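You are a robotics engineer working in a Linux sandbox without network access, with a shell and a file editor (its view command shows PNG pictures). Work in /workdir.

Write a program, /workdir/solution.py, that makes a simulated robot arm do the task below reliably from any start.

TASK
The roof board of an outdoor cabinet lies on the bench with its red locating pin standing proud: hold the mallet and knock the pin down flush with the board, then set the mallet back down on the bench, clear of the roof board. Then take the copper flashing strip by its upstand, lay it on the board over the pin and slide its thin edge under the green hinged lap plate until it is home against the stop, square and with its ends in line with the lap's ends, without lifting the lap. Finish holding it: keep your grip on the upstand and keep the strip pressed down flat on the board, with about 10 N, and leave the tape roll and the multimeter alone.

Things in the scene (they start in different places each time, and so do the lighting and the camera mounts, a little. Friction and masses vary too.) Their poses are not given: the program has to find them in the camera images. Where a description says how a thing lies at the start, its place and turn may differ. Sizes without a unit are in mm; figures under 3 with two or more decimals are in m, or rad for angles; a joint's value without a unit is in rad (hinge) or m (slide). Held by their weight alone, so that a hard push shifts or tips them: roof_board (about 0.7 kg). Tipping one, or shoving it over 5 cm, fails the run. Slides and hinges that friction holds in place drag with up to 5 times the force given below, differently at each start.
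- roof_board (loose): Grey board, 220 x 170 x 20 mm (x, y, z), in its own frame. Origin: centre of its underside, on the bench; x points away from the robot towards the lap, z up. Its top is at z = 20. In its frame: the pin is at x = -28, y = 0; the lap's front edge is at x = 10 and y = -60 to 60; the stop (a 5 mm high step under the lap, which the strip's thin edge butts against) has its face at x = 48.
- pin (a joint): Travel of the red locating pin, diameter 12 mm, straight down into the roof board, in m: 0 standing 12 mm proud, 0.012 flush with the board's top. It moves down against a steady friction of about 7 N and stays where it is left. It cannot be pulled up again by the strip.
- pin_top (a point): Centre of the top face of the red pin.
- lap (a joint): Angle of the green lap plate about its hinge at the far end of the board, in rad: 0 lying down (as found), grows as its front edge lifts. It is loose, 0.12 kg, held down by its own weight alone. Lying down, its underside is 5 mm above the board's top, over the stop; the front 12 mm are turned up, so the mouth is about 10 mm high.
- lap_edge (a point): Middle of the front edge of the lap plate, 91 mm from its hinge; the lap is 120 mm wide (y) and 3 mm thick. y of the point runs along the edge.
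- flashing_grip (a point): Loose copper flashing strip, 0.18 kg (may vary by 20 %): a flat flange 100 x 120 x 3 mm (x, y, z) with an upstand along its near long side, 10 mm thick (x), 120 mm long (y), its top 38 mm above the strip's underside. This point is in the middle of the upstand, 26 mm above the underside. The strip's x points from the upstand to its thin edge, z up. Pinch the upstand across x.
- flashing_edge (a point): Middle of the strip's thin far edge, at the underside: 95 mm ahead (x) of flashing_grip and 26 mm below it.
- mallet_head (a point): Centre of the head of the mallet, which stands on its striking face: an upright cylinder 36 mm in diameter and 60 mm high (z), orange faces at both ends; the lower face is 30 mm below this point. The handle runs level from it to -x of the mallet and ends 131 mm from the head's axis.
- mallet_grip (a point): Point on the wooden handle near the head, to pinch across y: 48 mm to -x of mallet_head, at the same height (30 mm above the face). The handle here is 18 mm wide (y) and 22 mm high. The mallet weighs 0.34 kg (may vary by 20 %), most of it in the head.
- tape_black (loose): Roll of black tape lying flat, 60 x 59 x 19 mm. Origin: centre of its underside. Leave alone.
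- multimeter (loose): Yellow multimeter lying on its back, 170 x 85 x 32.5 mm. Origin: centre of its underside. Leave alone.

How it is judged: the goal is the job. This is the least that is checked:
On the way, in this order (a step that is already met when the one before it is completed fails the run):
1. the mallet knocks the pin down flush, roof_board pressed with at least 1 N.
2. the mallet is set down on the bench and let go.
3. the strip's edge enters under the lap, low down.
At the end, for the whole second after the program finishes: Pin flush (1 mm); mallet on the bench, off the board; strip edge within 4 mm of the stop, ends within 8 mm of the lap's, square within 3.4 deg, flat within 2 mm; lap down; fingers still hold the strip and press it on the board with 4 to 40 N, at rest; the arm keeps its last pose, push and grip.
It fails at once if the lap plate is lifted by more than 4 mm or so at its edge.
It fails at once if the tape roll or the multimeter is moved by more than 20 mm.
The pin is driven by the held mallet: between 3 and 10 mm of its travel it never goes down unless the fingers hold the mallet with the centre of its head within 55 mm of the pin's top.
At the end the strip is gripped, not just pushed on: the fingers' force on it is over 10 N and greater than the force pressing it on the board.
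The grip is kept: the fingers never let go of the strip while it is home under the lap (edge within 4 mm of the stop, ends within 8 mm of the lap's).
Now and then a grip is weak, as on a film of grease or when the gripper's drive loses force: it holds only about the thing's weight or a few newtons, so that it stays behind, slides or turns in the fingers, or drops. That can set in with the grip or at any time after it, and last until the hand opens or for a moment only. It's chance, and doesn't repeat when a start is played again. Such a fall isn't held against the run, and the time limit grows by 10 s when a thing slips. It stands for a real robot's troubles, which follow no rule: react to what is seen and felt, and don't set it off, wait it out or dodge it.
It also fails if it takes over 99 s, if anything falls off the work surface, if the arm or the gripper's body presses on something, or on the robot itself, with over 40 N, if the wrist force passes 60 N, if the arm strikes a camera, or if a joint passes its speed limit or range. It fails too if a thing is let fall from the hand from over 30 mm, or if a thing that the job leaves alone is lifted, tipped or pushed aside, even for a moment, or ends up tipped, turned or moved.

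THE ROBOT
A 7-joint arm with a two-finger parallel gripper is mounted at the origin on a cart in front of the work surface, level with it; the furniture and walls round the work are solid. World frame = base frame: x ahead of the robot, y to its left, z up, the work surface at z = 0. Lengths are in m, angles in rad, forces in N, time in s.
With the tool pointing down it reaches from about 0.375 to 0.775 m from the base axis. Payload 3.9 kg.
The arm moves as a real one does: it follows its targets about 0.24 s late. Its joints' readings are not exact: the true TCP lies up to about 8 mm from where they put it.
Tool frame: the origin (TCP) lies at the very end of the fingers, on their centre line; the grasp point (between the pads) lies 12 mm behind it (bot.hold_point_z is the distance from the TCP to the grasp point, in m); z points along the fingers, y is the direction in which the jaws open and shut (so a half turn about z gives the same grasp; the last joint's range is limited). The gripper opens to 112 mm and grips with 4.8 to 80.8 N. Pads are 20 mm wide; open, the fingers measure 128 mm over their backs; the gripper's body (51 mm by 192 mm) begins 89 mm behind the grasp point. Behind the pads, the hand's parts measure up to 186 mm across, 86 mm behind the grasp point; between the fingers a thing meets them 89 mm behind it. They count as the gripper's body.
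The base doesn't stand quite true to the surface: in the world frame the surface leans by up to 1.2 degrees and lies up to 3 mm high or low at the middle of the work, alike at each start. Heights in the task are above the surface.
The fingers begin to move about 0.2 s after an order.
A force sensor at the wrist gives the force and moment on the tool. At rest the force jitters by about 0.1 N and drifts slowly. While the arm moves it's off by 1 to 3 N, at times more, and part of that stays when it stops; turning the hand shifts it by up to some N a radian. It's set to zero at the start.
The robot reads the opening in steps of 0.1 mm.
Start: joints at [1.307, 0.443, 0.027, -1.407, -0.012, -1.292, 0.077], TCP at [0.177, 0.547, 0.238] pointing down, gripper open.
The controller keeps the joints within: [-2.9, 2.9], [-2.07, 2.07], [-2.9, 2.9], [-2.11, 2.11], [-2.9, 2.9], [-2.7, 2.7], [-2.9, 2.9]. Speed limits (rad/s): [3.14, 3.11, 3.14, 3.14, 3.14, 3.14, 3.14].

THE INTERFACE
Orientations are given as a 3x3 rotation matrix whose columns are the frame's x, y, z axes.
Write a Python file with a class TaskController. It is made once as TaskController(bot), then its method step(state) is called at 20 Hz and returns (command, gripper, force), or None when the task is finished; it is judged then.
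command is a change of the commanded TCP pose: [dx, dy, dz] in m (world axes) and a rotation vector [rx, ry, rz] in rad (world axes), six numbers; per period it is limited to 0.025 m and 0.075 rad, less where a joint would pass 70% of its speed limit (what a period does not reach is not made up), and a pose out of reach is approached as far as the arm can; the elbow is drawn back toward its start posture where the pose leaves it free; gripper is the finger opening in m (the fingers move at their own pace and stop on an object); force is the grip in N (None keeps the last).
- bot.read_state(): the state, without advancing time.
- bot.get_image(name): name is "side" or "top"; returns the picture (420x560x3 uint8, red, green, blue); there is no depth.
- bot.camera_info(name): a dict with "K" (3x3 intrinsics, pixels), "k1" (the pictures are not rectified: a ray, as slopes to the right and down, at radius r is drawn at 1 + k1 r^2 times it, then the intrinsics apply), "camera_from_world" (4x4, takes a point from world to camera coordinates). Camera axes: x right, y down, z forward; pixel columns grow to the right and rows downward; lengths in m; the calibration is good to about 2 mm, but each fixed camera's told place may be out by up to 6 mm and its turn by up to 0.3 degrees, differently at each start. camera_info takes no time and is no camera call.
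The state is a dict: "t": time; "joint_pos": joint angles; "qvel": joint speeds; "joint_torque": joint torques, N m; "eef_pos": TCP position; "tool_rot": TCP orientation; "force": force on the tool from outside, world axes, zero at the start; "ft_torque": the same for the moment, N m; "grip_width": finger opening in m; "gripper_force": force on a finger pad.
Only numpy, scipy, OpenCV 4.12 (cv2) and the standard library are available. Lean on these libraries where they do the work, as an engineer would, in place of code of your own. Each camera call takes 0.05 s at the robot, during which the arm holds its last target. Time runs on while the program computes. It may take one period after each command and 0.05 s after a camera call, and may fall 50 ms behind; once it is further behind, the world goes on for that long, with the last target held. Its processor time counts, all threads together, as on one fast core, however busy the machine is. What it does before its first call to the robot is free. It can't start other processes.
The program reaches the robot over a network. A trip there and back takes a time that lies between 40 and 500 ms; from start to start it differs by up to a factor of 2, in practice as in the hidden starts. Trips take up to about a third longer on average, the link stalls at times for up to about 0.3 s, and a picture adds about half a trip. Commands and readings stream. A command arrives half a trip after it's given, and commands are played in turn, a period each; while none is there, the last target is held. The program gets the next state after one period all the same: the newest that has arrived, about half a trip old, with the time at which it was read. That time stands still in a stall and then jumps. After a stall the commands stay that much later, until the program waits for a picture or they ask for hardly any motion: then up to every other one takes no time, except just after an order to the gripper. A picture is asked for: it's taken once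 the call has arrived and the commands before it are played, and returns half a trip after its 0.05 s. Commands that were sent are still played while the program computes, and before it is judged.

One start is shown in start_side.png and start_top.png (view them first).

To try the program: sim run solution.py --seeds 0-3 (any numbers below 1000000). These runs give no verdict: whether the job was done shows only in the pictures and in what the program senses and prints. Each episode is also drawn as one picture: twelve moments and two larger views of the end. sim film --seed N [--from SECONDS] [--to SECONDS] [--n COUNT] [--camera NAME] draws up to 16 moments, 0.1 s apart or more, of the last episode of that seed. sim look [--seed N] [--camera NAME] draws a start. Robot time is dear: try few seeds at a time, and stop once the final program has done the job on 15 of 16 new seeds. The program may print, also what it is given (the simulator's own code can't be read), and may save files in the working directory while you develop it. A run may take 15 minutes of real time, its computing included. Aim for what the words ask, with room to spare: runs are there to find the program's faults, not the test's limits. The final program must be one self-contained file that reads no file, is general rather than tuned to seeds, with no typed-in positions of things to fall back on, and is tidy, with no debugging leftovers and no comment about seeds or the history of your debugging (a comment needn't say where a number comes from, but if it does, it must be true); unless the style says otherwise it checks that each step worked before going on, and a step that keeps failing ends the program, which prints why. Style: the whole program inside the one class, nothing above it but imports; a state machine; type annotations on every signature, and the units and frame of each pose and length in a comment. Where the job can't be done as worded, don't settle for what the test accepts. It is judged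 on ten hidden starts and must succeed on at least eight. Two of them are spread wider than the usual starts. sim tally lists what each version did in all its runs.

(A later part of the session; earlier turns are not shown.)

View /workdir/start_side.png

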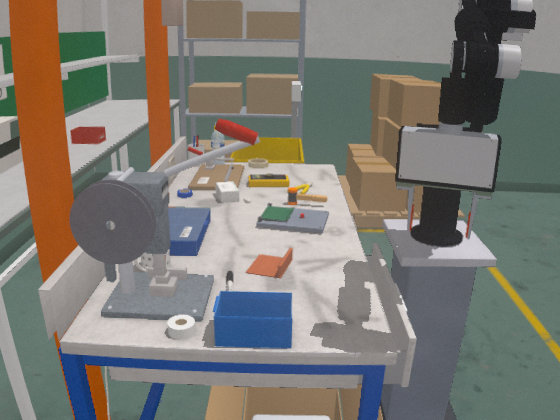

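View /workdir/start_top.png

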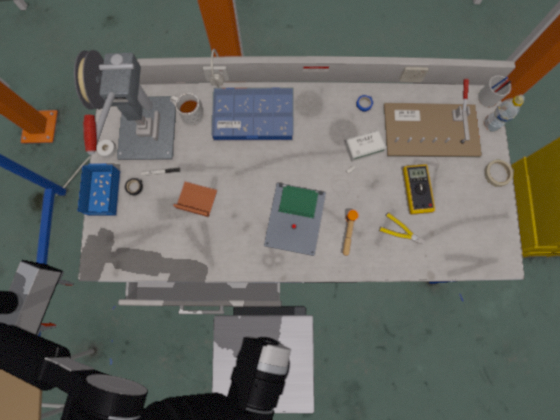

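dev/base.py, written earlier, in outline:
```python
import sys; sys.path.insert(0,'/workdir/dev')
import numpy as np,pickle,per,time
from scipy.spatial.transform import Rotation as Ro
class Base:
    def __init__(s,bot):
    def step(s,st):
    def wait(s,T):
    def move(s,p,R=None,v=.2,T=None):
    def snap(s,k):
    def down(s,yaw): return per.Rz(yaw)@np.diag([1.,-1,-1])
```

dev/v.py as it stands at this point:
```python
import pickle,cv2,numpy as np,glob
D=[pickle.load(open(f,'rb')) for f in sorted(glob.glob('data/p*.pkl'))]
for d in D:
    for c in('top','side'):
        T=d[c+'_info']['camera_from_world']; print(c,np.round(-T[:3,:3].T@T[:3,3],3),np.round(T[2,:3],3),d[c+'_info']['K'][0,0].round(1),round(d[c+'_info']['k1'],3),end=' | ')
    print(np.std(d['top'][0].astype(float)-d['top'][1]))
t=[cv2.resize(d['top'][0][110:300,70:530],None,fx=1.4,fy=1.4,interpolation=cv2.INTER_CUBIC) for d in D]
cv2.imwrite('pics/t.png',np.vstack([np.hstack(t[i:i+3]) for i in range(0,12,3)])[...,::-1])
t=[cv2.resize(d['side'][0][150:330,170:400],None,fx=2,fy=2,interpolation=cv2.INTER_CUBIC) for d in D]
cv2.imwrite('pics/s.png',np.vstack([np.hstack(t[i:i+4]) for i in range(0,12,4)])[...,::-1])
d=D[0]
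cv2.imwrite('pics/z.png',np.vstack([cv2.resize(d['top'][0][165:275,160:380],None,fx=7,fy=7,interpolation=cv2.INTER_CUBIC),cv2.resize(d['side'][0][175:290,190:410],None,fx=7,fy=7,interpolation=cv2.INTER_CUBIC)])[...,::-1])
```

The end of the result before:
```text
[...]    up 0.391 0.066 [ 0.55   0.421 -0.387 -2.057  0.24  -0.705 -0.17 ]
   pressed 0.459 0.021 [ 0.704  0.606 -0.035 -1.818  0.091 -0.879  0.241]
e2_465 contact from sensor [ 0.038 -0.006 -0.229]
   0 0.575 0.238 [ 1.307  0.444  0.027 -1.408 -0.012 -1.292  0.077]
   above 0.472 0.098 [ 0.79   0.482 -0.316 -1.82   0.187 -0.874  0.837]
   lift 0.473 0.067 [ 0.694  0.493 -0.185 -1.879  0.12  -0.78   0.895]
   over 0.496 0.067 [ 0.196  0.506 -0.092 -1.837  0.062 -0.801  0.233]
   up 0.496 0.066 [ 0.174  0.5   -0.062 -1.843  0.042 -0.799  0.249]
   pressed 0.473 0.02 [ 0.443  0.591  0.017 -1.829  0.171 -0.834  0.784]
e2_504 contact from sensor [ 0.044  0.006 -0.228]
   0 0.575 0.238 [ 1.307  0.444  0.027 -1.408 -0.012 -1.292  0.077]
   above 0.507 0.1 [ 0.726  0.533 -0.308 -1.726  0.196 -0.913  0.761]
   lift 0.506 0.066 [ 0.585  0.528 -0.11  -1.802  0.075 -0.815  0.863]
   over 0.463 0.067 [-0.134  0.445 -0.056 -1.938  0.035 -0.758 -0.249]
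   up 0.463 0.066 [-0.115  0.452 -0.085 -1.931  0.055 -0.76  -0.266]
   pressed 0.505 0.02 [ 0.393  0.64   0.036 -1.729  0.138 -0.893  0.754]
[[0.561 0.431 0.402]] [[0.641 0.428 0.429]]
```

```bash
cd /workdir; cat > dev/e3.py <<'E'
import sys; sys.path.insert(0,'/workdir/dev')
from base import *
class TaskController(Base):
    name='e3'
    def main(s):
        yield from s.move([.45,.2,.1],s.down(1.57));yield from s.move([.41,0,.06]);
        for x in(.39,.38,.37,.36,.35,.34,.33,.40):
            yield from s.move([x,0,.06 if x>.385 else .045],T=.6);yield from s.wait(1);s.pr(x);print('   ',s.st['joint_pos'])
E
sim run dev/e3.py --seeds 0
```

```text
seed 0: ran (17.57 s)
  peaks (forces smoothed over 0.04 s; joint_speed as a share of its limit): {'wrist_N': 1.35, 'joint_speed': 0.27}
  printed:
    0.39 t4.77 err [0.2161 0.3325 0.6181] rot [ 0.08 -0.   -0.  ] z0.0606 F [-2.6 -0.  -0.2] M [-0.013  0.088  0.004] w0.1120 g0.0
        [ 0.3011  0.3883 -0.2475 -2.0936  0.1511 -0.6758 -1.6168]
    0.38 t6.34 err [0.2232 0.3144 0.7178] rot [ 0.08 -0.01 -0.01] z0.0457 F [-2.3  0.2 -0.1] M [-0.004  0.067  0.007] w0.1120 g0.0
        [ 0.392   0.4414 -0.3612 -2.1033  0.2588 -0.638  -1.7166]
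    0.37 t7.97 err [0.2428 0.2905 0.6402] rot [ 0.08 -0.02 -0.01] z0.0456 F [-2.4  0.2 -0.1] M [ 0.002  0.058 -0.005] w0.1120 g0.0
        [ 0.4745  0.464  -0.4634 -2.1057  0.3425 -0.643  -1.7934]
    0.36 t9.57 err [0.1933 0.3184 0.6477] rot [ 0.08 -0.01 -0.01] z0.0456 F [-2.4  0.1  0. ] M [-0.008  0.09  -0.003] w0.1120 g0.0
        [ 0.5592  0.4953 -0.5721 -2.1071  0.4385 -0.6553 -1.8821]
    0.35 t11.12 err [0.1346 0.3191 0.6323] rot [ 0.08 -0.   -0.01] z0.0456 F [-2.4  0.1  0.1] M [-0.016  0.082  0.009] w0.1120 g0.0
        [ 0.6436  0.5379 -0.6871 -2.1082  0.5481 -0.677  -1.9843]
    0.34 t12.73 err [0.0463 0.3271 0.6161] rot [ 0.09  0.01 -0.01] z0.0456 F [-2.6  0.3  0.1] M [-0.002  0.087  0.001] w0.1120 g0.0
        [ 0.7261  0.597  -0.8112 -2.109   0.6747 -0.714  -2.1041]
    0.33 t14.38 err [0.4272 0.3859 0.7219] rot [ 0.09 -0.03  0.01] z0.0457 F [-2.6  0.2 -0.1] M [-0.009  0.087 -0.006] w0.1120 g0.0
        [ 0.8042  0.6841 -0.9511 -2.109   0.825  -0.7785 -2.2491]
    0.4 t15.98 err [-1.5258  0.5274 -0.3617] rot [ 0.06  0.3  -0.01] z0.0596 F [-2.4  0.4  0.1] M [-0.01   0.081  0.003] w0.1120 g0.0
        [ 0.7201  0.7291 -0.9096 -1.9275  0.7548 -0.8764 -2.1592]
seed 0 drawn, picture: /workdir/pics/film_17_0.png
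1 run
```

```bash
cd /workdir; cat > solution.py <<'E'
from collections import Counter, deque
from itertools import product
from typing import Any, Generator, Iterator, NamedTuple

import cv2
import numpy as np
from scipy.ndimage import map_coordinates
from scipy.optimize import least_squares
from scipy.spatial.transform import Rotation


class TaskController:
    """Knocks the pin flush with the mallet, then slides the flashing strip home under the lap.

    Units are m, rad, N and s. Poses and forces are in the BENCH frame unless a comment names
    another: the world frame, tilted and raised so that the work surface is z = 0.
    Frames of the things (z up, origin on the underside):
      board:  origin in the middle, x towards the lap
      mallet: origin in the middle of the striking face, handle along -x
      strip:  origin under the middle of the upstand, x towards the thin edge

    Each state is a generator that yields once per period and returns the next state's name:
      survey > pick > aim > knock > put_away > pick > lay > insert > press > done
    A bad grip leads to recover > find > pick; a state that keeps coming round ends the program.
    """

    class Pose(NamedTuple):
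        pos: np.ndarray  # m
        rot: np.ndarray  # 3x3, columns are the frame's axes

        def apply(self, points: Any) -> np.ndarray:
            """Points (m) from this frame into the parent frame."""
            return np.asarray(points) @ self.rot.T + self.pos

        def then(self, child: "TaskController.Pose") -> "TaskController.Pose":
            """A pose given in this frame, in the parent frame."""
            return type(self)(self.apply(child.pos), self.rot @ child.rot)

        def inverse(self) -> "TaskController.Pose":
            return type(self)(-self.pos @ self.rot, self.rot.T)

        def moved(self, shift: Any, turn: Any = (0, 0, 0)) -> "TaskController.Pose":
            """Shifted (m) and turned about its origin (rotation vector, rad), in parent axes."""
            return type(self)(self.pos + shift, Rotation.from_rotvec(turn).as_matrix() @ self.rot)

        def yaw(self) -> float:
            return float(np.arctan2(self.rot[1, 0], self.rot[0, 0]))

    class Edges(NamedTuple):
        points: np.ndarray  # on a thing's outline: m, in the thing's frame
        normals: np.ndarray  # outward unit normals in the picture
        pixels: np.ndarray  # where the picture shows the points, px
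        share: float  # of the outline expected in view, the part that was found

    State = Generator[None, None, str]
    Check = Generator[None, None, bool]

    PERIOD = 0.05  # s
    MAX_VISITS = 6  # to one state

    # Board frame, m.
    BOARD_TOP = 0.020
    PIN_X = -0.028
    PIN_TRAVEL = 0.012
    STOP_X = 0.048
    FACE_X = -0.025  # middle of the mallet's face as it strikes
    LAY_X = -0.004  # the strip's thin edge as it is laid down
    # Strip frame, m.
    EDGE_X = 0.095
    BEAR_X = 0.030  # where the pressure on the board is to be centred

    GRASP = {"mallet": (-0.046, 0.0, 0.014), "strip": (0.0, 0.0, 0.015)}  # TCP: m, thing's frame
    JAW_TURN = {"mallet": 0.0, "strip": np.pi / 2}  # tool x from the thing's x, rad
    THICKNESS = {"mallet": 0.018, "strip": 0.010}  # between the pads, m
    GRIP = {"mallet": 80.0, "strip": 60.0}  # N
    MIN_WEIGHT = {"mallet": 2.0, "strip": 0.7}  # felt once the thing is off the ground, N
    LOOSE_GRIP = 8.0  # N: lets a crooked thing settle in the fingers
    OPENING = 0.064  # m
    CARRY_Z = 0.046  # underside of a carried thing, m
    CLEAR_Z = 0.095  # TCP of the empty hand, m

    SENSOR = (0.0, 0.0, -0.215)  # wrist sensor: m, tool frame
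    STIFFNESS = 10e3  # of the arm against a rigid contact, N/m
    MAX_PIN_DRAG = 35.0  # N
    SLIDE_FORCE = 6.0  # strip on the board while it slides, N
    HOLD_FORCE = 10.0  # strip on the board at the end, N

    EDGE_INSET = {"top": 0.45, "side": 0.15}  # colour edges appear this far inside a thing, px
    # Expected error of a guessed pose: x, y, z (m), then the turns about them (rad).
    LYING = np.array([0.01, 0.01, 1e-5, 1e-5, 1e-5, 0.05])
    IN_HAND = np.array([0.008, 0.006, 0.004, 0.02, 0.04, 0.02])
    ANYHOW = np.array([0.02, 0.02, 0.015, 0.1, 0.1, 0.15])

    def __init__(self, bot: Any) -> None:
        self.bot = bot
        self.identity = self.Pose(np.zeros(3), np.eye(3))
        self.bench = self.identity  # world frame
        self.lens: dict[str, tuple[np.ndarray, np.ndarray]] = {}  # intrinsics (px), distortion
        self.view: dict[str, TaskController.Pose] = {}  # the bench frame in each camera's frame
        self.shots: dict[str, dict[str, np.ndarray]] = {}  # latest colour maps of each camera
        self.shapes = self._make_shapes()
        self.pose: dict[str, TaskController.Pose] = {}  # where each thing last lay

        self.tool = self.identity  # measured TCP
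        self.target = self.identity  # commanded TCP
        self.sent: TaskController.Pose | None = None  # last commanded TCP, world frame
        self.opening, self.grip = self.OPENING, self.GRIP["mallet"]  # m, N
        self.readings: deque[dict[str, Any]] = deque(maxlen=60)  # distinct states, oldest first
        self.fresh = False  # this period brought a new reading
        self.tare = np.zeros(6)  # wrist force (N) and moment (N m) without contact

        self.thing = "mallet"  # the thing being handled
        self.holding = False
        self.in_hand = self.identity  # the held thing, tool frame
        self.picked = self.identity  # where the held thing was picked up
        self.grasp = self.identity  # the held thing as it was gripped, tool frame
        self.mallet_place = self.identity  # the mallet's free place on the bench
        self.pin_touched = self.pin_flush = False
        self.pin_red = 0.0  # redness of the proud pin in the side picture, px
        self.bearing_z: float | None = None  # TCP height with the strip on the board, m

        self.visits: Counter[tuple[str, str]] = Counter()
        self.state = "survey"
        self.running = self._survey()

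    # ------------------------------------------------------------------ state machine

    def step(self, state: dict[str, Any]) -> tuple[np.ndarray, float, float] | None:
        self._read(state)
        if self.sent is None:
            self.sent = self.target = self.tool
        if self.holding and self._grip_lost():
            self._enter(self._retry("the fingers lost their hold", "recover"))
        while self.state not in ("done", "failed"):
            try:
                next(self.running)
            except StopIteration as end:
                self._enter(end.value)
                continue
            last, self.sent = self.sent, self.bench.then(self.target)
            turn = Rotation.from_matrix(self.sent.rot @ last.rot.T).as_rotvec()
            return np.r_[self.sent.pos - last.pos, turn], self.opening, self.grip
        return None

    def _enter(self, state: str) -> None:
        self.visits[state, self.thing] += 1
        if self.visits[state, self.thing] > self.MAX_VISITS:
            state = self._give_up(f"'{state}' was tried {self.MAX_VISITS} times")
        self.state = state
        if state == "recover":
            self.holding = False
        if state not in ("done", "failed"):
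            self.running = getattr(self, "_" + state)()

    def _retry(self, why: str, state: str) -> str:
        print(f"{self.readings[-1]['t']:.1f} s, {self.state} ({self.thing}): {why}; next: {state}")
        return state

    def _give_up(self, why: str) -> str:
        print(f"Stopped in {self.state} ({self.thing}): {why}.")
        return "failed"

    # ------------------------------------------------------------------ states

    def _survey(self) -> State:
        """Find the three things, and from them the bench frame and the cameras' true poses."""
        for name in ("top", "side"):
            info = self.bot.camera_info(name)
            self.lens[name] = info["K"], np.array([info["k1"], 0.0, 0.0, 0.0])
            matrix = info["camera_from_world"]
            self.view[name] = self.Pose(matrix[:3, 3], matrix[:3, :3])
        self._photograph("top", "side")
        yield
        for name in self.shapes:
            pose = self._detect_board() if name == "board" else self._detect(name, False)
            if pose is None:
                return self._retry(f"the {name} is not in the picture", "survey")
            self.pose[name] = pose
        self._calibrate()
        self.target = self.bench.inverse().then(self.sent)
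        self.mallet_place = self.pose["mallet"]
        self.pin_red = self._pin_redness()
        self.shapes["board"].pop()  # the pin: it will be hidden or gone from now on
        return "pick"

    def _pick(self) -> State:
        """Pinch the thing where it lies, and lift it a little to feel its weight."""
        name = self.thing
        self.picked = self.pose[name]
        tool = self._grasp_pose(name)
        self.opening, self.grip = self.OPENING, self.GRIP[name]
        if np.linalg.norm((tool.pos - self.target.pos)[:2]) > 0.015:
            clear = self.CLEAR_Z + self.picked.pos[2]
            if self.target.pos[2] < clear:
                yield from self._move(self._at_height(self.target, clear))
            yield from self._move(self._at_height(tool, clear))
        yield from self._move(tool, speed=0.08)
        yield from self._settle()
        yield from self._zero_wrist()
        self.grasp = self.in_hand = tool.inverse().then(self.picked)

        self.opening = 0.0
        for _ in range(50):
            yield
            if len(self.readings) > 2 and all(r["pad"] > 0.8 * self.grip for r in self._recent(2)):
                break
        if self._grip_lost() or self.readings[-1]["width"] > self.THICKNESS[name] + 0.006:
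            return self._retry("the fingers did not close on it properly", "recover")
        self.holding = True
        yield from self._move(tool.moved([0, 0, 0.012]), speed=0.04)
        yield from self._settle()
        yield from self._wait(0.15)
        if -self._wrench(4)[2] < self.MIN_WEIGHT[name]:
            return self._retry("its weight is not felt", "recover")
        if name == "strip":
            return "lay"
        return "put_away" if self.pin_flush else "aim"

    def _aim(self) -> State:
        """Bring the mallet's face over the pin, and line it up by sight."""
        yield from self._carry(self._on_board(self.FACE_X, 0.0, self.CARRY_Z))
        if not (yield from self._look_at_held()):
            return self._retry("it does not sit right in the hand", "recover")
        above = self.BOARD_TOP + self.PIN_TRAVEL + 0.004
        yield from self._move_held(self._on_board(self.FACE_X, 0.0, above), speed=0.04)
        yield from self._settle()
        return "knock"

    def _knock(self) -> State:
        """Feel for the pin's top, then strike it, deeper each time, until the face meets the board."""
        yield from self._zero_wrist()
        if not (yield from self._touch_down(0.028 if self.pin_touched else 0.014)):
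            return self._retry("the pin is not felt", "recover")
        top = self.tool.pos[2]  # TCP heights, m: on touching, with the pin flush, at a blow's end
        flush = top if self.pin_touched else top - self.PIN_TRAVEL
        bottom, reached = top - 0.0045, top
        self.pin_touched = True
        drag, seated = self.MAX_PIN_DRAG, False
        yield from self._move(self._at_height(self.target, top + 0.012), speed=0.05)
        for _ in range(16):
            before = reached
            reached, force = yield from self._blow(bottom, top + 0.012)
            if (force < 4.0 and reached < before - 0.001) or reached < top - 0.018:
                return self._retry("the mallet gives way in the fingers", "recover")
            left = reached - flush
            if left > 0.001:
                drag = min(force, self.MAX_PIN_DRAG)
            seated = left < 0.0005 and force > drag + 6.0
            if seated or force > 43.0:
                break
            harder = (min(drag + 14.0, 46.0) - force) / self.STIFFNESS
            bottom -= min(max(left, 0.0) + harder, 0.004)

        yield from self._move(self._at_height(self.target, top + 0.016), speed=0.05)
        if not (yield from self._look_at_held()):
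            return self._retry("it has turned in the hand", "recover")
        if not seated or self._pin_redness() > 0.6 * self.pin_red:
            return self._retry("the pin is not flush", "aim")
        self.pin_flush = True
        return "put_away"

    def _put_away(self) -> State:
        """Stand the mallet back in its place on the bench and let go."""
        yield from self._carry(self.mallet_place.moved([0, 0, self.CARRY_Z]))
        if not (yield from self._look_at_held()):
            return self._retry("it does not sit right in the hand", "recover")
        yield from self._move_held(self.mallet_place.moved([0, 0, 0.005]), speed=0.05)
        yield from self._settle()
        yield from self._zero_wrist()
        if not (yield from self._touch_down(0.016)):
            return self._retry("the bench is not felt", "recover")
        yield from self._release()
        self.thing = "strip"
        return "pick"

    def _lay(self) -> State:
        """Lay the strip over the pin, in front of the lap, and let it settle flat."""
        x = self.LAY_X - self.EDGE_X
        yield from self._carry(self._on_board(x, 0.0, self.CARRY_Z))
        if not (yield from self._look_at_held()):
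            return self._retry("it does not sit right in the hand", "recover")
        yield from self._move_held(self._on_board(x, 0.0, self.BOARD_TOP + 0.005), speed=0.04)
        yield from self._settle()
        yield from self._zero_wrist()
        if not (yield from self._touch_down(0.016)):
            return self._retry("the board is not felt", "recover")
        self.bearing_z = self.tool.pos[2]
        if not (yield from self._bear_until_flat(self.SLIDE_FORCE)):
            return self._retry("it does not bear flat on the board", "recover")
        return "insert"

    def _insert(self) -> State:
        """Slide the strip under the lap, lining it up by sight on the way, until it meets the stop."""
        for gap in (0.044, 0.007):
            error = yield from self._look_at_laid()
            if error is None:
                return self._retry("it is not seen lying on the board", "recover")
            ahead = max(error[0] - gap, 0.0)
            if not (yield from self._slide(ahead, error[1], error[2], 0.018)):
                return self._retry("the fingers slip on the upstand", "recover")
        error = yield from self._look_at_laid()
        if error is None:
            return self._retry("it is not seen lying on the board", "recover")
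        if not (yield from self._slide(0.0, error[1], error[2], 0.01)):
            return self._retry("the fingers slip on the upstand", "recover")
        if not (yield from self._slide(error[0] + 0.003, 0.0, 0.0, 0.005)):
            return self._retry("the fingers slip on the upstand", "recover")
        return "press"

    def _press(self) -> State:
        """Press the strip down, and check by sight and touch that it is home and held."""
        if not (yield from self._bear_until_flat(self.HOLD_FORCE)):
            return self._retry("it does not bear flat on the board", "recover")
        error = yield from self._look_at_laid()
        if error is None:
            return self._retry("it is not seen lying on the board", "recover")
        if error[0] > 0.002 or abs(error[1]) > 0.004 or abs(error[2]) > 0.03:
            return self._retry("it is not home and in line", "insert")
        yield from self._wait(0.2)
        force = self._wrench(4)[2]
        if abs(force - self.HOLD_FORCE) > 3.0:
            return self._retry("the pressure does not hold", "press")
        print(f"Done: {error[0] * 1e3:.1f} mm from the stop, {error[1] * 1e3:.1f} mm off line, "
              f"{np.degrees(error[2]):.1f} deg off square, pressed with {force:.1f} N.")
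        return "done"

    def _recover(self) -> State:
        """Put down whatever is still in the fingers, on a flat place, and let go."""
        self.target = self.target if self.bearing_z is None else self._at_height(self.target, self.tool.pos[2])
        self.in_hand = self.grasp
        here = self.target.then(self.grasp)
        if self.bearing_z is not None:
            gap = self._laid_error(here)[0]
            back = max(self.STOP_X - self.LAY_X - gap, 0.0)
            yield from self._move(self.target.moved(-back * self.pose["board"].rot[:, 0]), speed=0.04)
            place = self._at_height(self.target.then(self.grasp), self.BOARD_TOP)
            self.bearing_z = None
        elif self.readings[-1]["width"] < self.THICKNESS[self.thing] - 0.004:
            place = here
        else:
            x, y = (self.LAY_X - self.EDGE_X, 0.0) if self.thing == "strip" else (-0.06, 0.0)
            places = [self.picked, self._on_board(x, y, self.BOARD_TOP)]
            if self.thing == "mallet":
                places.append(self.mallet_place)
            place = min(places, key=lambda p: np.linalg.norm((p.pos - here.pos)[:2]))
            if np.linalg.norm((place.pos - here.pos)[:2]) > 0.004:
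                yield from self._carry(self._at_height(place, self.CARRY_Z))
            self.grip = self.LOOSE_GRIP
            yield from self._move_held(place, speed=0.04)
        yield from self._settle()
        yield from self._release()
        self.pose[self.thing] = place
        return "find"

    def _find(self) -> State:
        """Swing the arm out of the cameras' way and find the thing again."""
        yield from self._move(self._at_height(self.target, 0.13))
        x, y = self.pose[self.thing].pos[:2]
        azimuth = np.arctan2(y, x)
        side = -np.sign(azimuth) * (-1) ** (self.visits["find", self.thing] > 3)
        aside = np.clip(azimuth + 0.7 * side, -1.0, 1.0)
        turn = aside - np.arctan2(self.target.pos[1], self.target.pos[0])
        spot = np.array([0.45 * np.cos(aside), 0.45 * np.sin(aside), 0.2])
        yield from self._move(self.target.moved(spot - self.target.pos, [0, 0, turn]))
        yield from self._look()
        self._track_board()
        pose = self._detect(self.thing, True)
        if pose is None:
            return self._retry("it is not in the picture", "find")
        self.pose[self.thing] = pose
        return "pick"

    # ------------------------------------------------------------------ sensing

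    def _read(self, state: dict[str, Any]) -> None:
        self.fresh = not self.readings or state["t"] > self.readings[-1]["t"]
        self.tool = self.bench.inverse().then(self.Pose(state["eef_pos"], state["tool_rot"]))
        if self.fresh:
            self.readings.append({
                "t": state["t"],
                "z": self.tool.pos[2],
                "speed": np.abs(state["qvel"]).max(),  # rad/s
                "wrench": np.r_[state["force"] @ self.bench.rot, state["ft_torque"] @ self.bench.rot],
                "width": state["grip_width"],
                "pad": state["gripper_force"],
            })

    def _recent(self, count: int) -> list[dict[str, Any]]:
        return list(self.readings)[-count:]

    def _wrench(self, count: int) -> np.ndarray:
        """Mean contact force (N) and moment at the sensor (N m) over the last readings."""
        return np.mean([r["wrench"] for r in self._recent(count)], axis=0) - self.tare

    def _zero_wrist(self) -> Iterator[None]:
        yield from self._wait(0.15)
        self.tare = self.tare + self._wrench(4)

    def _grip_lost(self) -> bool:
        empty = self.THICKNESS[self.thing] - 0.004
        return all(r["pad"] < 0.6 * self.grip or r["width"] < empty for r in self._recent(2))

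    # ------------------------------------------------------------------ motion

    def _at_height(self, pose: Pose, z: float) -> Pose:
        return pose.moved([0, 0, z - pose.pos[2]])

    def _upright(self, pos: Any, yaw: float) -> Pose:
        return self.identity.moved(pos, [0, 0, yaw])

    def _on_board(self, x: float, y: float, z: float) -> Pose:
        """A pose square with the board, at a point (m) of the board frame."""
        return self.pose["board"].then(self._upright([x, y, z], 0.0))

    def _grasp_pose(self, name: str) -> Pose:
        """Of the two equal grasps, the one that keeps the last joint further from its limits."""
        def last_joint(thing: TaskController.Pose, grasp: TaskController.Pose) -> float:
            tool = thing.then(grasp)
            angle = np.arctan2(tool.pos[1], tool.pos[0]) - tool.yaw()
            return abs((angle + np.pi) % (2 * np.pi) - np.pi - 0.3)

        down = self.Pose(np.array(self.GRASP[name]), np.diag([1.0, -1.0, -1.0]))
        grasps = [down.moved(0.0, [0, 0, self.JAW_TURN[name] + flip]) for flip in (0.0, np.pi)]
        places = self.pose[name], self.pose["board"]
        return self.pose[name].then(min(grasps, key=lambda g: max(last_joint(p, g) for p in places)))

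    def _wait(self, seconds: float) -> Iterator[None]:
        for _ in range(round(seconds / self.PERIOD)):
            yield

    def _move(self, goal: Pose, speed: float = 0.25) -> Iterator[None]:
        """Ease the TCP to a pose on an arc round the base, at a mean speed in m/s."""
        def coordinates(pose: TaskController.Pose) -> np.ndarray:
            """Radius, azimuth, height, and the yaw relative to the azimuth."""
            azimuth = np.arctan2(pose.pos[1], pose.pos[0])
            wrist = (pose.yaw() - azimuth + np.pi) % (2 * np.pi) - np.pi
            return np.array([np.hypot(*pose.pos[:2]), azimuth, pose.pos[2], wrist])

        start = self.target
        first, change = coordinates(start), coordinates(goal) - coordinates(start)
        spin = np.array([0, 0, change[1] + change[3]])
        tilt = Rotation.from_matrix(start.moved(0.0, spin).rot.T @ goal.rot).as_rotvec()
        seconds = max(np.linalg.norm(goal.pos - start.pos) / speed, abs(spin[2]) / 0.8,
                      abs(change[3]) / 0.9, np.linalg.norm(tilt) / 0.4, 0.2)
        count = int(np.ceil(seconds / self.PERIOD))
        for part in 0.5 - 0.5 * np.cos(np.pi * np.arange(1, count + 1) / count):
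            radius, azimuth, z, _ = first + part * change
            rot = start.moved(0.0, part * spin).rot @ Rotation.from_rotvec(part * tilt).as_matrix()
            self.target = self.Pose(np.array([radius * np.cos(azimuth), radius * np.sin(azimuth), z]), rot)
            yield

    def _move_held(self, goal: Pose, speed: float) -> Iterator[None]:
        """Bring the held thing to a pose."""
        yield from self._move(goal.then(self.in_hand.inverse()), speed)

    def _carry(self, goal: Pose) -> Iterator[None]:
        """Raise the held thing to the goal's height, then take it there."""
        rise = goal.pos[2] - self.target.then(self.in_hand).pos[2]
        if rise > 0.003:
            yield from self._move(self.target.moved([0, 0, rise]), speed=0.07)
        yield from self._move_held(goal, speed=0.16)

    def _settle(self) -> Iterator[None]:
        """Wait until the arm is seen at rest on its target."""
        for _ in range(50):
            yield
            near = np.linalg.norm(self.tool.pos - self.target.pos) < 0.0025
            if near and all(r["speed"] < 0.015 for r in self._recent(2)):
                return

    def _release(self) -> Iterator[None]:
        self.holding = False
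        self.opening, self.grip = self.OPENING, self.GRIP[self.thing]
        for _ in range(40):
            yield
            if self.readings[-1]["width"] > self.THICKNESS[self.thing] + 0.012:
                return

    def _touch_down(self, depth: float) -> Check:
        """Sink by up to depth (m) until a contact is felt.

        The target never leads the measured TCP by more than 3 mm, which bounds the contact
        force however late the readings come.
        """
        lowest = self.target.pos[2] - depth
        while self._wrench(1)[2] < 2.5:
            if self.tool.pos[2] < lowest:
                return False
            z = max(self.target.pos[2] - 0.005 * self.PERIOD, self.tool.pos[2] - 0.003)
            self.target = self._at_height(self.target, z)
            yield
        self.target = self._at_height(self.target, self.tool.pos[2] - 0.001)
        return True

    def _blow(self, bottom: float, raised: float) -> Generator[None, None, tuple[float, float]]:
        """One stroke between two TCP heights (m). Gives the height reached and the force there (N)."""
        since = self.readings[-1]["t"]
        while self.tool.pos[2] < raised - 0.004 and self.readings[-1]["t"] < since + 2.0:
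            yield
        since = self.readings[-1]["t"]
        yield from self._move(self._at_height(self.target, bottom), speed=0.1)
        yield from self._wait(0.45)
        yield from self._move(self._at_height(self.target, raised), speed=0.08)
        for _ in range(60):
            stroke = [r for r in self.readings if r["t"] > since] or self._recent(1)
            lowest = min(r["z"] for r in stroke)
            if lowest < raised - 0.008 and self.tool.pos[2] > lowest + 0.003:
                break
            yield
        forces = [r["wrench"][2] - self.tare[2] for r in stroke if r["z"] < lowest + 0.0005]
        return lowest, float(np.percentile(forces, 80))

    def _pressure_offset(self) -> np.ndarray:
        """Centre of the strip's pressure on the board from where it should be: m, strip frame."""
        strip = self.tool.then(self.in_hand)
        wrench = self._wrench(3)
        lever = self.tool.apply(self.SENSOR) - strip.apply([self.BEAR_X, 0, 0])
        moment = (wrench[3:] + np.cross(lever, wrench[:3])) @ strip.rot
        return np.array([-moment[1], moment[0]]) / max(wrench[2], 3.0)

    def _bear(self, force: float) -> None:
        """One period of keeping the strip pressed on the board with a force (N), and level."""
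        if not self.fresh:
            return
        felt = self._wrench(2)[2]
        strip = self.target.then(self.in_hand)
        pivot = strip.then(self._upright([self.BEAR_X, 0, 0], 0.0))
        offset = self._pressure_offset()
        excess = (offset - np.clip(offset, -0.015, 0.015)).clip(-0.05, 0.05)
        rate = np.array([0.12 * excess[1], -0.25 * excess[0], 0.0])  # rad/s, strip frame
        sink = (force - felt) / self.STIFFNESS / 1.2  # m/s
        moved = pivot.moved([0, 0, -sink * self.PERIOD], strip.rot @ rate * self.PERIOD)
        self.target = moved.then(pivot.inverse().then(self.target))
        yield_none = None

    def _sunk(self) -> bool:
        """The fingers have slid down the upstand."""
        return self.tool.pos[2] < self.bearing_z - 0.005

    def _bear_until_flat(self, force: float) -> Check:
        steady = 0
        for _ in range(160):
            self._bear(force)
            yield
            if self._sunk():
                return False
            good = abs(self._wrench(3)[2] - force) < 1.5 and np.abs(self._pressure_offset()).max() < 0.032
            steady = steady + self.fresh if good else 0
            if steady >= 8:
                self.bearing_z = self.tool.pos[2]
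                return True
        return False

    def _slide(self, ahead: float, left: float, turn: float, speed: float) -> Check:
        """Slide the strip along the board's x and y (m) and turn it (rad) about its thin edge."""
        count = int(np.ceil(max(np.hypot(ahead, left) / speed, abs(turn) / 0.05) / self.PERIOD))
        for _ in range(count):
            edge = self.target.then(self.in_hand).then(self._upright([self.EDGE_X, 0, 0], 0.0))
            shift = self.pose["board"].rot @ [ahead / count, left / count, 0.0]
            self.target = edge.moved(shift, [0, 0, turn / count]).then(edge.inverse().then(self.target))
            self._bear(self.SLIDE_FORCE)
            yield
            if self._sunk():
                return False
        return True

    # ------------------------------------------------------------------ looking

    def _look(self) -> Iterator[None]:
        """Let the arm catch up with its target, then take both pictures."""
        yield from self._wait(0.3)
        self._photograph("top", "side")
        yield

    def _track_board(self) -> None:
        pose, share = self._fit("board", self.pose["board"], self.LYING * 0.3, 3)
        if share > 0.5:
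            self.pose["board"] = pose

    def _look_at_held(self) -> Check:
        """Measure where the thing is in the hand; false if it has slipped badly or is gone."""
        yield from self._look()
        self._track_board()
        guess = self.tool.then(self.in_hand)
        seen, share = self._fit(self.thing, guess, self.IN_HAND, 7)
        gripped = self.tool.then(self.grasp)
        tilt = np.linalg.norm(np.cross(seen.rot[:, 2], gripped.rot[:, 2]))
        if share < 0.5 or tilt > 0.07 or abs(seen.pos[2] - gripped.pos[2]) > 0.010:
            return False
        self.in_hand = self.tool.inverse().then(self.Pose(seen.pos, guess.rot))
        return True

    def _laid_error(self, strip: Pose) -> np.ndarray:
        """What takes the strip's thin edge home: along the board's x and y (m), and a turn (rad)."""
        strip = self.pose["board"].inverse().then(strip)
        edge = strip.apply([self.EDGE_X, 0, 0])
        return np.array([self.STOP_X - edge[0], -edge[1], -strip.yaw()])

    def _look_at_laid(self) -> Generator[None, None, np.ndarray | None]:
        """Measure the strip lying on the board against the lap; None if it is not seen there."""
        yield from self._look()
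        self._track_board()
        guess = self.tool.then(self.in_hand)
        guess = self._upright([*guess.pos[:2], self.BOARD_TOP], guess.yaw())
        seen, share = self._fit("strip", guess, self.LYING * 0.3, 3)
        if share < 0.5:
            return None
        self.in_hand = self.tool.inverse().then(seen)
        return self._laid_error(seen)

    # ------------------------------------------------------------------ vision

    def _box(self, xs: tuple[float, ...], half_y: float, zs: tuple[float, ...]) -> np.ndarray:
        """Corners of a box, m."""
        return np.array(list(product(xs, (-half_y, half_y), zs)))

    def _cylinder(self, x: float, radius: float, zs: tuple[float, float]) -> np.ndarray:
        """Points on the rims of an upright cylinder, m."""
        angles = np.linspace(0, 2 * np.pi, 16, endpoint=False)
        return np.array([(x + radius * np.cos(a), radius * np.sin(a), z) for a in angles for z in zs])

    def _make_shapes(self) -> dict[str, list[tuple[str | None, np.ndarray]]]:
        """Each thing as convex parts (m, its own frame), with the colour map that shows their edges."""
        lip = np.vstack([self._box((0.022,), 0.06, (0.025, 0.028)), self._box((0.010,), 0.06, (0.030, 0.033))])
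        return {
            "board": [("green", self._box((0.022, 0.105), 0.06, (0.025, 0.028))),
                      ("green", lip),
                      ("red", self._cylinder(self.PIN_X, 0.006, (0.020, 0.032)))],
            "mallet": [("red", self._cylinder(0.0, 0.018, (0.048, 0.060))),
                       ("red", self._cylinder(0.0, 0.018, (0.0, 0.010))),
                       (None, self._cylinder(0.0, 0.017, (0.010, 0.048))),
                       ("warm", self._box((-0.131, -0.017), 0.009, (0.020, 0.040)))],
            "strip": [("warm", self._box((-0.005, self.EDGE_X), 0.06, (0.0, 0.003))),
                      ("warm", self._box((-0.005, 0.005), 0.06, (0.0, 0.038)))],
        }

    def _project(self, camera: str, points: np.ndarray, view: Pose | None = None) -> np.ndarray:
        """Bench-frame points (m) as pixels."""
        points = (view or self.view[camera]).apply(points)
        return cv2.projectPoints(points, np.zeros(3), np.zeros(3), *self.lens[camera])[0][:, 0]

    def _unproject(self, pixels: np.ndarray, z: float) -> np.ndarray:
        """Pixels of the top picture as bench-frame points at a height, m."""
        slopes = cv2.undistortPoints(np.asarray(pixels, float).reshape(-1, 1, 2), *self.lens["top"])[:, 0]
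        eye = self.view["top"].inverse()
        rays = np.c_[slopes, np.ones(len(slopes))] @ eye.rot.T
        return eye.pos + rays * ((z - eye.pos[2]) / rays[:, 2:])

    def _photograph(self, *cameras: str) -> None:
        """Take pictures, balance them on the pale bench and split them into colour maps."""
        bench = np.mgrid[0.35:0.7:15j, -0.45:0.45:30j, 0:0:1j].reshape(3, -1).T
        for camera in cameras:
            image = self.bot.get_image(camera).astype(np.float32)
            u, v = self._project(camera, bench).round().astype(int).T
            samples = image[v.clip(0, image.shape[0] - 1), u.clip(0, image.shape[1] - 1)]
            brightness = samples.sum(axis=1)
            image /= np.median(samples[brightness >= np.percentile(brightness, 65)], axis=0)
            red, green, blue = cv2.split(image)
            self.shots[camera] = {
                "warm": red - blue, "red": red - green, "green": green - red,
                "light": cv2.max(cv2.max(red, green), blue),
                "hue": cv2.cvtColor(image, cv2.COLOR_RGB2HSV)[..., 0],  # degrees
            }

    def _sample(self, camera: str, colour: str, pixels: np.ndarray) -> np.ndarray:
        return map_coordinates(self.shots[camera][colour], [pixels[..., 1], pixels[..., 0]], order=1)

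    def _hull(self, camera: str, points: np.ndarray) -> np.ndarray:
        return cv2.convexHull(self._project(camera, points).astype(np.float32))

    def _obstacles(self, camera: str, name: str) -> list[np.ndarray]:
        """Outlines (px) of what may hide a thing: the gripper's body, the fingers and the lap."""
        half_span = self.readings[-1]["width"] / 2 + 0.018
        solids = [self.tool.apply(self._box((-0.034, 0.034), 0.104, (-0.19, -0.095))),
                  self.tool.apply(self._box((-0.018, 0.018), half_span, (-0.095, 0.005)))]
        if name == "strip" and self.bearing_z is not None:
            solids.append(self.pose["board"].apply(self._box((0.006, 0.105), 0.066, (0.020, 0.033))))
        return [self._hull(camera, solid) for solid in solids]

    def _outline(self, camera: str, name: str, pose: Pose) -> Iterator[tuple[str, np.ndarray, np.ndarray]]:
        """Per part: its colour, points on the visible silhouette (m, thing's frame), their normals."""
        parts = self.shapes[name]
        hulls = [self._hull(camera, pose.apply(corners)) for _, corners in parts]
        obstacles = self._obstacles(camera, name)
        for index, (colour, corners) in enumerate(parts):
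            if colour is None:
                continue
            pixels = self._project(camera, pose.apply(corners))
            ring = cv2.convexHull(pixels.astype(np.float32), returnPoints=False)[:, 0]
            covers = obstacles + hulls[:index] + hulls[index + 1:]
            points, normals = [], []
            for a, b in zip(ring, np.roll(ring, -1)):
                run = pixels[b] - pixels[a]
                length = np.linalg.norm(run)
                if length < 0.5:
                    continue
                normal = np.array([run[1], -run[0]]) / length
                count = max(1, int(length))
                along = (np.arange(count) + 0.5) / count
                for t in along[1:-1] if count > 6 else along:
                    outside = tuple(map(float, pixels[a] + t * run + normal))
                    if all(cv2.pointPolygonTest(cover, outside, True) < -0.5 for cover in covers):
                        points.append(corners[a] + t * (corners[b] - corners[a]))
                        normals.append(normal)
            if points:
                yield colour, np.array(points), np.array(normals)

    def _find_edges(self, camera: str, name: str, pose: Pose, search: int) -> Edges:
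        """Shift the outline onto the picture's colour edges by up to search px, then refine each point."""
        parts = [(colour, points, normals, self._project(camera, pose.apply(points)))
                 for colour, points, normals in self._outline(camera, name, pose)]
        shifts = np.mgrid[-search:search + 1, -search:search + 1].reshape(2, -1).T
        score = -0.01 * (shifts ** 2).sum(axis=1)
        for colour, _, normals, pixels in parts:
            inside, outside = pixels + shifts[:, None] - normals, pixels + shifts[:, None] + normals
            contrast = self._sample(camera, colour, inside) - self._sample(camera, colour, outside)
            lit = self._sample(camera, "light", outside + normals) > 0.25
            score += (contrast.clip(-0.3, 0.3) * lit).sum(axis=1)
        shift = shifts[score.argmax()]

        steps = np.arange(-3.5, 3.51, 0.25)  # px along the normals
        found, expected = [(np.zeros((0, 3)), np.zeros((0, 2)), np.zeros((0, 2)))], 0
        for colour, points, normals, pixels in parts:
            pixels = pixels + shift
            profile = self._sample(camera, colour, pixels[:, None] + steps[:, None] * normals[:, None])
            middle = (profile[:, :-6] - profile[:, 6:]).argmax(axis=1).clip(3, len(steps) - 10) + 3
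            window = np.take_along_axis(profile, middle[:, None] + np.arange(-6, 7), axis=1)
            high, low = window[:, 0], window[:, -1]
            filled = ((window - low[:, None]) / np.maximum(high - low, 1e-3)[:, None]).clip(0, 1)
            offset = steps[middle] - 1.5 + 0.25 * (filled.sum(axis=1) - 0.5) + self.EDGE_INSET[camera]
            pixels = pixels + offset[:, None] * normals
            lit = self._sample(camera, "light", pixels + 2 * normals) > 0.25  # not the black arm
            good = lit & (high - low > 0.08) & (low < 0.45 * high)
            found.append((points[good], normals[good], pixels[good]))
            expected += lit.sum()
        points, normals, pixels = (np.concatenate(column) for column in zip(*found))
        return self.Edges(points, normals, pixels, len(points) / max(expected, 15))

    def _misfit(self, camera: str, edges: Edges, pose: Pose, view: Pose | None = None) -> np.ndarray:
        """Distances (px) from the projected outline to the edges found, with outliers played down."""
        if len(edges.points) < 8:
            return np.zeros(0)
        error = ((self._project(camera, pose.apply(edges.points), view) - edges.pixels) * edges.normals).sum(axis=1)
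        return 0.4 * np.arcsinh(error / 0.4)

    def _fit(self, name: str, guess: Pose, spread: np.ndarray, search: int,
             cameras: tuple[str, ...] = ("top", "side")) -> tuple[Pose, float]:
        """The pose whose outline best matches the pictures, and the share of the outline that does."""
        def pose_of(x: np.ndarray) -> TaskController.Pose:
            return guess.moved(x[:3] * spread[:3], x[3:] * spread[3:])

        def residuals(x: np.ndarray) -> np.ndarray:
            return np.concatenate([x] + [self._misfit(c, edges[c], pose_of(x)) for c in cameras])

        x = np.zeros(6)
        for reach in (search, 1, 0):
            edges = {c: self._find_edges(c, name, pose_of(x), reach) for c in cameras}
            x = least_squares(residuals, x, method="lm", xtol=1e-3, ftol=1e-3).x
        last = cameras[-1]
        close = np.abs(self._misfit(last, edges[last], pose_of(x))) < 0.55
        return pose_of(x), edges[last].share * close.sum() / max(len(close), 1)

    def _blobs(self, mask: np.ndarray) -> list[np.ndarray]:
        """Pixels of each patch of a top-picture mask that lies within the arm's reach."""
        count, labels, stats, centres = cv2.connectedComponentsWithStats(mask.astype(np.uint8))
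        places = self._unproject(centres, 0.02)
        within = (places[:, 0] > 0.22) & (np.hypot(places[:, 0], places[:, 1]) < 0.8)
        return [np.argwhere(labels == i)[:, ::-1] for i in range(1, count)
                if within[i] and stats[i, cv2.CC_STAT_AREA] >= 4]

    def _detect_board(self) -> Pose | None:
        """The board from the green lap and the red pin in front of it."""
        shot = self.shots["top"]
        laps = self._blobs((shot["hue"] > 110) & (shot["hue"] < 175) & (shot["green"] > 0.1))
        pins = self._blobs(((shot["hue"] > 340) | (shot["hue"] < 12)) & (shot["red"] > 0.15))
        fits = []
        for lap_pixels, pin_pixels in product(laps, pins):
            lap = self._unproject(lap_pixels.mean(axis=0), 0.028)[0, :2]
            pin = self._unproject(pin_pixels.mean(axis=0), 0.030)[0, :2]
            distance = np.linalg.norm(lap - pin)
            if len(lap_pixels) > 300 and 0.07 < distance < 0.10:
                axis = (lap - pin) / distance
                guess = self._upright([*(pin - self.PIN_X * axis), 0.0], np.arctan2(axis[1], axis[0]))
                fits.append(self._fit("board", guess, self.LYING, 3, ("top",)))
        return self._best(fits)

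    def _detect(self, name: str, fallen: bool) -> Pose | None:
        """The mallet or the strip from an orange patch of its size; a fallen one may lie tilted."""
        # Patch length and width ranges, patch height, patch centre's x in the thing's frame: m.
        lengths, widths, z, centre_x, ways = {
            "mallet": ((0.10, 0.20), (0.015, 0.08), 0.04, -0.056, 2),
            "strip": ((0.10, 0.16), (0.08, 0.14), 0.01, 0.045, 4),
        }[name]
        shot = self.shots["top"]
        mask = (shot["hue"] > 5) & (shot["hue"] < 46) & (shot["warm"] > 0.17)
        fits = []
        for pixels in self._blobs(cv2.morphologyEx(mask.astype(np.uint8), cv2.MORPH_CLOSE, np.ones((3, 3)))):
            centre, size, degrees = cv2.minAreaRect(self._unproject(pixels, z)[:, :2].astype(np.float32))
            if not (lengths[0] < max(size) < lengths[1] and widths[0] < min(size) < widths[1]):
                continue
            long_axis = np.radians(degrees + 90 * (size[1] > size[0]))
            for yaw in long_axis + 2 * np.pi * np.arange(ways) / ways:
                guess = self._upright([*centre, 0.0], yaw).then(self._upright([-centre_x, 0, 0], 0.0))
                if fallen:
                    fits.append(self._fit(name, guess.moved([0, 0, 0.01]), self.ANYHOW, 6))
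                else:
                    fits.append(self._fit(name, guess, self.LYING, 3, ("top",)))
        return self._best(fits)

    def _best(self, fits: list[tuple[Pose, float]]) -> Pose | None:
        pose, share = max(fits, key=lambda fit: fit[1], default=(None, 0.0))
        return pose if share > 0.55 else None

    def _calibrate(self) -> None:
        """Adjust the bench frame, both cameras and the three things together to fit both pictures."""
        told, first = dict(self.view), dict(self.pose)
        camera_spread = np.array([0.003] * 3 + [0.0025] * 3)  # m, rad

        def unpack(x: np.ndarray) -> tuple[TaskController.Pose, dict, dict]:
            middle = self._upright([0.5, 0.0, 0.0], 0.0)  # of the work: m, world frame
            bench = middle.moved([0, 0, 0.002 * x[0]], [0.012 * x[1], 0.012 * x[2], 0]).then(middle.inverse())
            views = {c: told[c].inverse().moved(*np.split(e * camera_spread, 2)).inverse().then(bench)
                     for c, e in zip(told, x[3:15].reshape(2, 6))}
            poses = {n: first[n].moved([0.05 * e[0], 0.05 * e[1], 0], [0, 0, 0.1 * e[2]])
                     for n, e in zip(first, x[15:].reshape(3, 3))}
            return bench, views, poses

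        def residuals(x: np.ndarray) -> np.ndarray:
            _, views, poses = unpack(x)
            return np.concatenate([x] + [self._misfit(c, e, poses[n], views[c]) for (c, n), e in edges.items()])

        x = np.zeros(24)
        for search in (9, 1):
            edges = {(c, n): self._find_edges(c, n, self.pose[n], search) for c, n in product(told, first)}
            x = least_squares(residuals, x, method="lm", xtol=1e-3, ftol=1e-3).x
            self.bench, self.view, self.pose = unpack(x)

    def _pin_redness(self) -> float:
        """Area (px) of the pin in the side picture, which shrinks to about a quarter once it is flush."""
        centre = self._project("side", self.pose["board"].apply([[self.PIN_X, 0.0, 0.024]]))[0]
        patch = centre + np.mgrid[-4:5, -3:4].reshape(2, -1).T
        red = self._sample("side", "red", patch) / self._sample("side", "light", patch).clip(0.1)
        return float((red - np.percentile(red, 25) - 0.05).clip(0).sum())
E
sed -i '/yield_none = None/d' solution.py
cat > dev/off.py <<'E'
import sys,pickle,glob,time,numpy as np
sys.path.insert(0,'/workdir');from solution import TaskController as T
from scipy.spatial.transform import Rotation as Ro
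np.set_printoptions(precision=1,suppress=True,linewidth=200)
class Bot:
    def __init__(s,d,i):s.d=d;s.i=i
    def camera_info(s,c):return s.d[c+'_info']
    def get_image(s,c):return s.d[c][s.i]
for fn in sorted(glob.glob('data/p*.pkl')):
  d=pickle.load(open(fn,'rb'))
  for i in(0,1):
    c=T(Bot(d,i));t=time.time();c.step(d['st']);c.step(d['st'])
    print(c.state,'%.2fs'%(time.time()-t),np.degrees(Ro.from_matrix(c.bench.rot).as_rotvec()).round(2).tolist(),'%.1f'%(c.bench.apply([.5,0,0])[2]*1e3),[np.r_[p.pos[:2]*1e3,np.degrees(p.yaw())] for p in c.pose.values()],'%.1f'%c.pin_red,[round(float(c._fit(n,p,c.LYING,1,cs)[1]),2) for n,p in c.pose.items() for cs in(('top',),('side',))])
E
python3 dev/off.py | sed 's/array//g'
```

```text
pick 0.25s [-0.62, -0.4, 0.0] -1.4 [([586. , -59.1, -11.2]), ([474.4, 151.3, -43.3]), ([ 487.1, -233.9,   16.5])] 11.8 [0.94, 0.94, 0.89, 0.98, 0.99, 0.76]
pick 0.24s [-0.63, -0.41, 0.0] -1.3 [([586. , -59.1, -11.3]), ([474.3, 151.4, -43.3]), ([ 487. , -233.9,   16.5])] 11.9 [0.94, 0.94, 0.88, 0.98, 0.99, 0.76]
pick 0.24s [-0.41, -0.74, 0.0] -1.4 [([572.6,  13.3,  -9.4]), ([468.9, 195.9, -25.5]), ([ 422.2, -166.3,   -2.9])] 14.3 [0.95, 0.96, 0.88, 0.97, 1.0, 1.0]
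pick 0.23s [-0.43, -0.72, 0.0] -1.4 [([572.6,  13.3,  -9.4]), ([468.8, 195.8, -25.5]), ([ 422.1, -166.3,   -2.9])] 14.1 [0.96, 0.94, 0.88, 0.97, 1.0, 1.0]
pick 0.22s [-0.67, -0.62, 0.0] -0.1 [([464.8,  64.8,  10. ]), ([418. , 287.3,  21.2]), ([ 330.6, -264.3,  -10.5])] 14.5 [0.97, 0.95, 0.97, 0.95, 0.99, 1.0]
pick 0.22s [-0.67, -0.6, 0.0] -0.1 [([464.8,  64.7,  10. ]), ([418. , 287.3,  21.2]), ([ 330.6, -264.3,  -10.6])] 14.4 [0.97, 0.95, 0.97, 0.95, 0.99, 1.0]
pick 0.23s [-1.01, -0.66, 0.0] 0.1 [([ 524.6, -120.8,    1.8]), ([508.7, 188.3, -24.3]), ([ 498.2, -313.1,   -9.3])] 10.0 [0.95, 0.9, 0.94, 0.99, 0.99, 0.94]
pick 0.20s [-1.0, -0.66, 0.0] 0.0 [([ 524.5, -120.9,    1.9]), ([508.7, 188.3, -24.3]), ([ 498.2, -313.1,   -9.4])] 10.2 [0.96, 0.9, 0.94, 0.99, 0.99, 0.94]
pick 0.24s [-0.53, -0.95, 0.0] -0.8 [([567.9, -50.7,  -4.9]), ([ 502.8, -362.7,  -15.4]), ([363.6, 373.5, -19.2])] 10.7 [0.96, 0.95, 0.93, 0.76, 0.96, 0.96]
pick 0.23s [-0.53, -0.94, 0.0] -0.8 [([568. , -50.7,  -5. ]), ([ 502.8, -362.6,  -15.4]), ([363.6, 373.5, -19.2])] 10.5 [0.96, 0.95, 0.95, 0.76, 0.97, 0.96]
pick 0.24s [-0.85, -0.76, 0.0] -0.3 [([482.2, -86.5,  -2.8]), ([ 576. , -292.4,   22.2]), ([554.9, 199.8, -18.5])] 12.6 [0.97, 0.95, 0.99, 0.92, 0.97, 0.99]
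pick 0.22s [-0.85, -0.78, 0.0] -0.3 [([482.1, -86.5,  -2.7]), ([ 575.9, -292.4,   22.2]), ([554.8, 199.7, -18.5])] 12.5 [0.97, 0.95, 0.95, 0.92, 0.97, 0.99]
pick 0.24s [-0.54, -0.55, 0.0] -2.0 [([589.3,  -0.4,  -9.7]), ([410.5, 308.1,  13.8]), ([ 462.9, -238.8,    6.7])] 9.3 [0.97, 0.92, 0.95, 0.93, 0.99, 0.94]
pick 0.24s [-0.55, -0.54, 0.0] -2.1 [([589.4,  -0.3,  -9.7]), ([410.5, 308.1,  13.7]), ([ 462.9, -238.8,    6.7])] 9.2 [0.97, 0.92, 0.95, 0.9, 0.99, 0.95]
pick 0.24s [-0.68, -0.83, 0.0] -1.1 [([584.9,  23. ,  -6.1]), ([469.5, 395.2,   4.4]), ([ 494.2, -216.3,    3.7])] 12.1 [0.95, 0.93, 0.94, 0.89, 0.99, 0.94]
pick 0.22s [-0.69, -0.82, 0.0] -1.2 [([585. ,  23. ,  -6.1]), ([469.5, 395.1,   4.4]), ([ 494.3, -216.4,    3.7])] 12.1 [0.95, 0.94, 0.94, 0.89, 0.98, 0.92]
pick 0.24s [-0.67, -0.87, 0.0] 0.2 [([484. ,  12.5, -10.8]), ([ 579.9, -233.7,   22.2]), ([388.8, 317.8, -17.8])] 12.3 [0.94, 0.94, 0.95, 0.94, 0.98, 0.97]
pick 0.23s [-0.67, -0.86, 0.0] 0.2 [([484. ,  12.7, -10.8]), ([ 579.8, -233.6,   22.3]), ([388.7, 317.8, -17.8])] 12.3 [0.94, 0.95, 0.94, 0.94, 0.98, 0.97]
pick 0.20s [-0.66, -0.65, 0.0] -0.9 [([596.3, -56.3,  -8.2]), ([399. , 366.3,  -1. ]), ([ 463.6, -303.6,   15.6])] 5.9 [0.95, 0.95, 0.98, 0.95, 1.0, 0.92]
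pick 0.22s [-0.65, -0.67, 0.0] -0.9 [([596.4, -56.2,  -8.2]), ([399.1, 366.4,  -0.9]), ([ 463.7, -303.6,   15.6])] 5.9 [0.95, 0.93, 0.98, 0.95, 1.0, 0.92]
pick 0.24s [-0.74, -0.51, 0.0] 0.4 [([477. ,  -4.3,   6.6]), ([ 486.6, -219.8,    9.2]), ([431.3, 294.3,  -2.3])] 9.0 [0.95, 0.95, 0.96, 0.99, 0.99, 0.86]
pick 0.24s [-0.75, -0.51, 0.0] 0.4 [([477. ,  -4.3,   6.6]), ([ 486.6, -219.9,    9.2]), ([431.3, 294.3,  -2.2])] 9.0 [0.96, 0.96, 0.96, 0.99, 0.99, 0.86]
pick 0.25s [-0.46, -0.25, 0.0] -1.9 [([ 518.8, -113.8,    6.4]), ([ 525.2, -313.4,   -9.1]), ([566.2, 204.1,  -7. ])] 6.8 [0.96, 0.96, 0.97, 0.82, 0.91, 0.95]
pick 0.28s [-0.46, -0.27, 0.0] -1.9 [([ 518.6, -113.8,    6.4]), ([ 525.2, -313.5,   -9.1]), ([566.2, 204. ,  -6.9])] 7.0 [0.96, 0.96, 0.99, 0.82, 0.77, 0.95]
```

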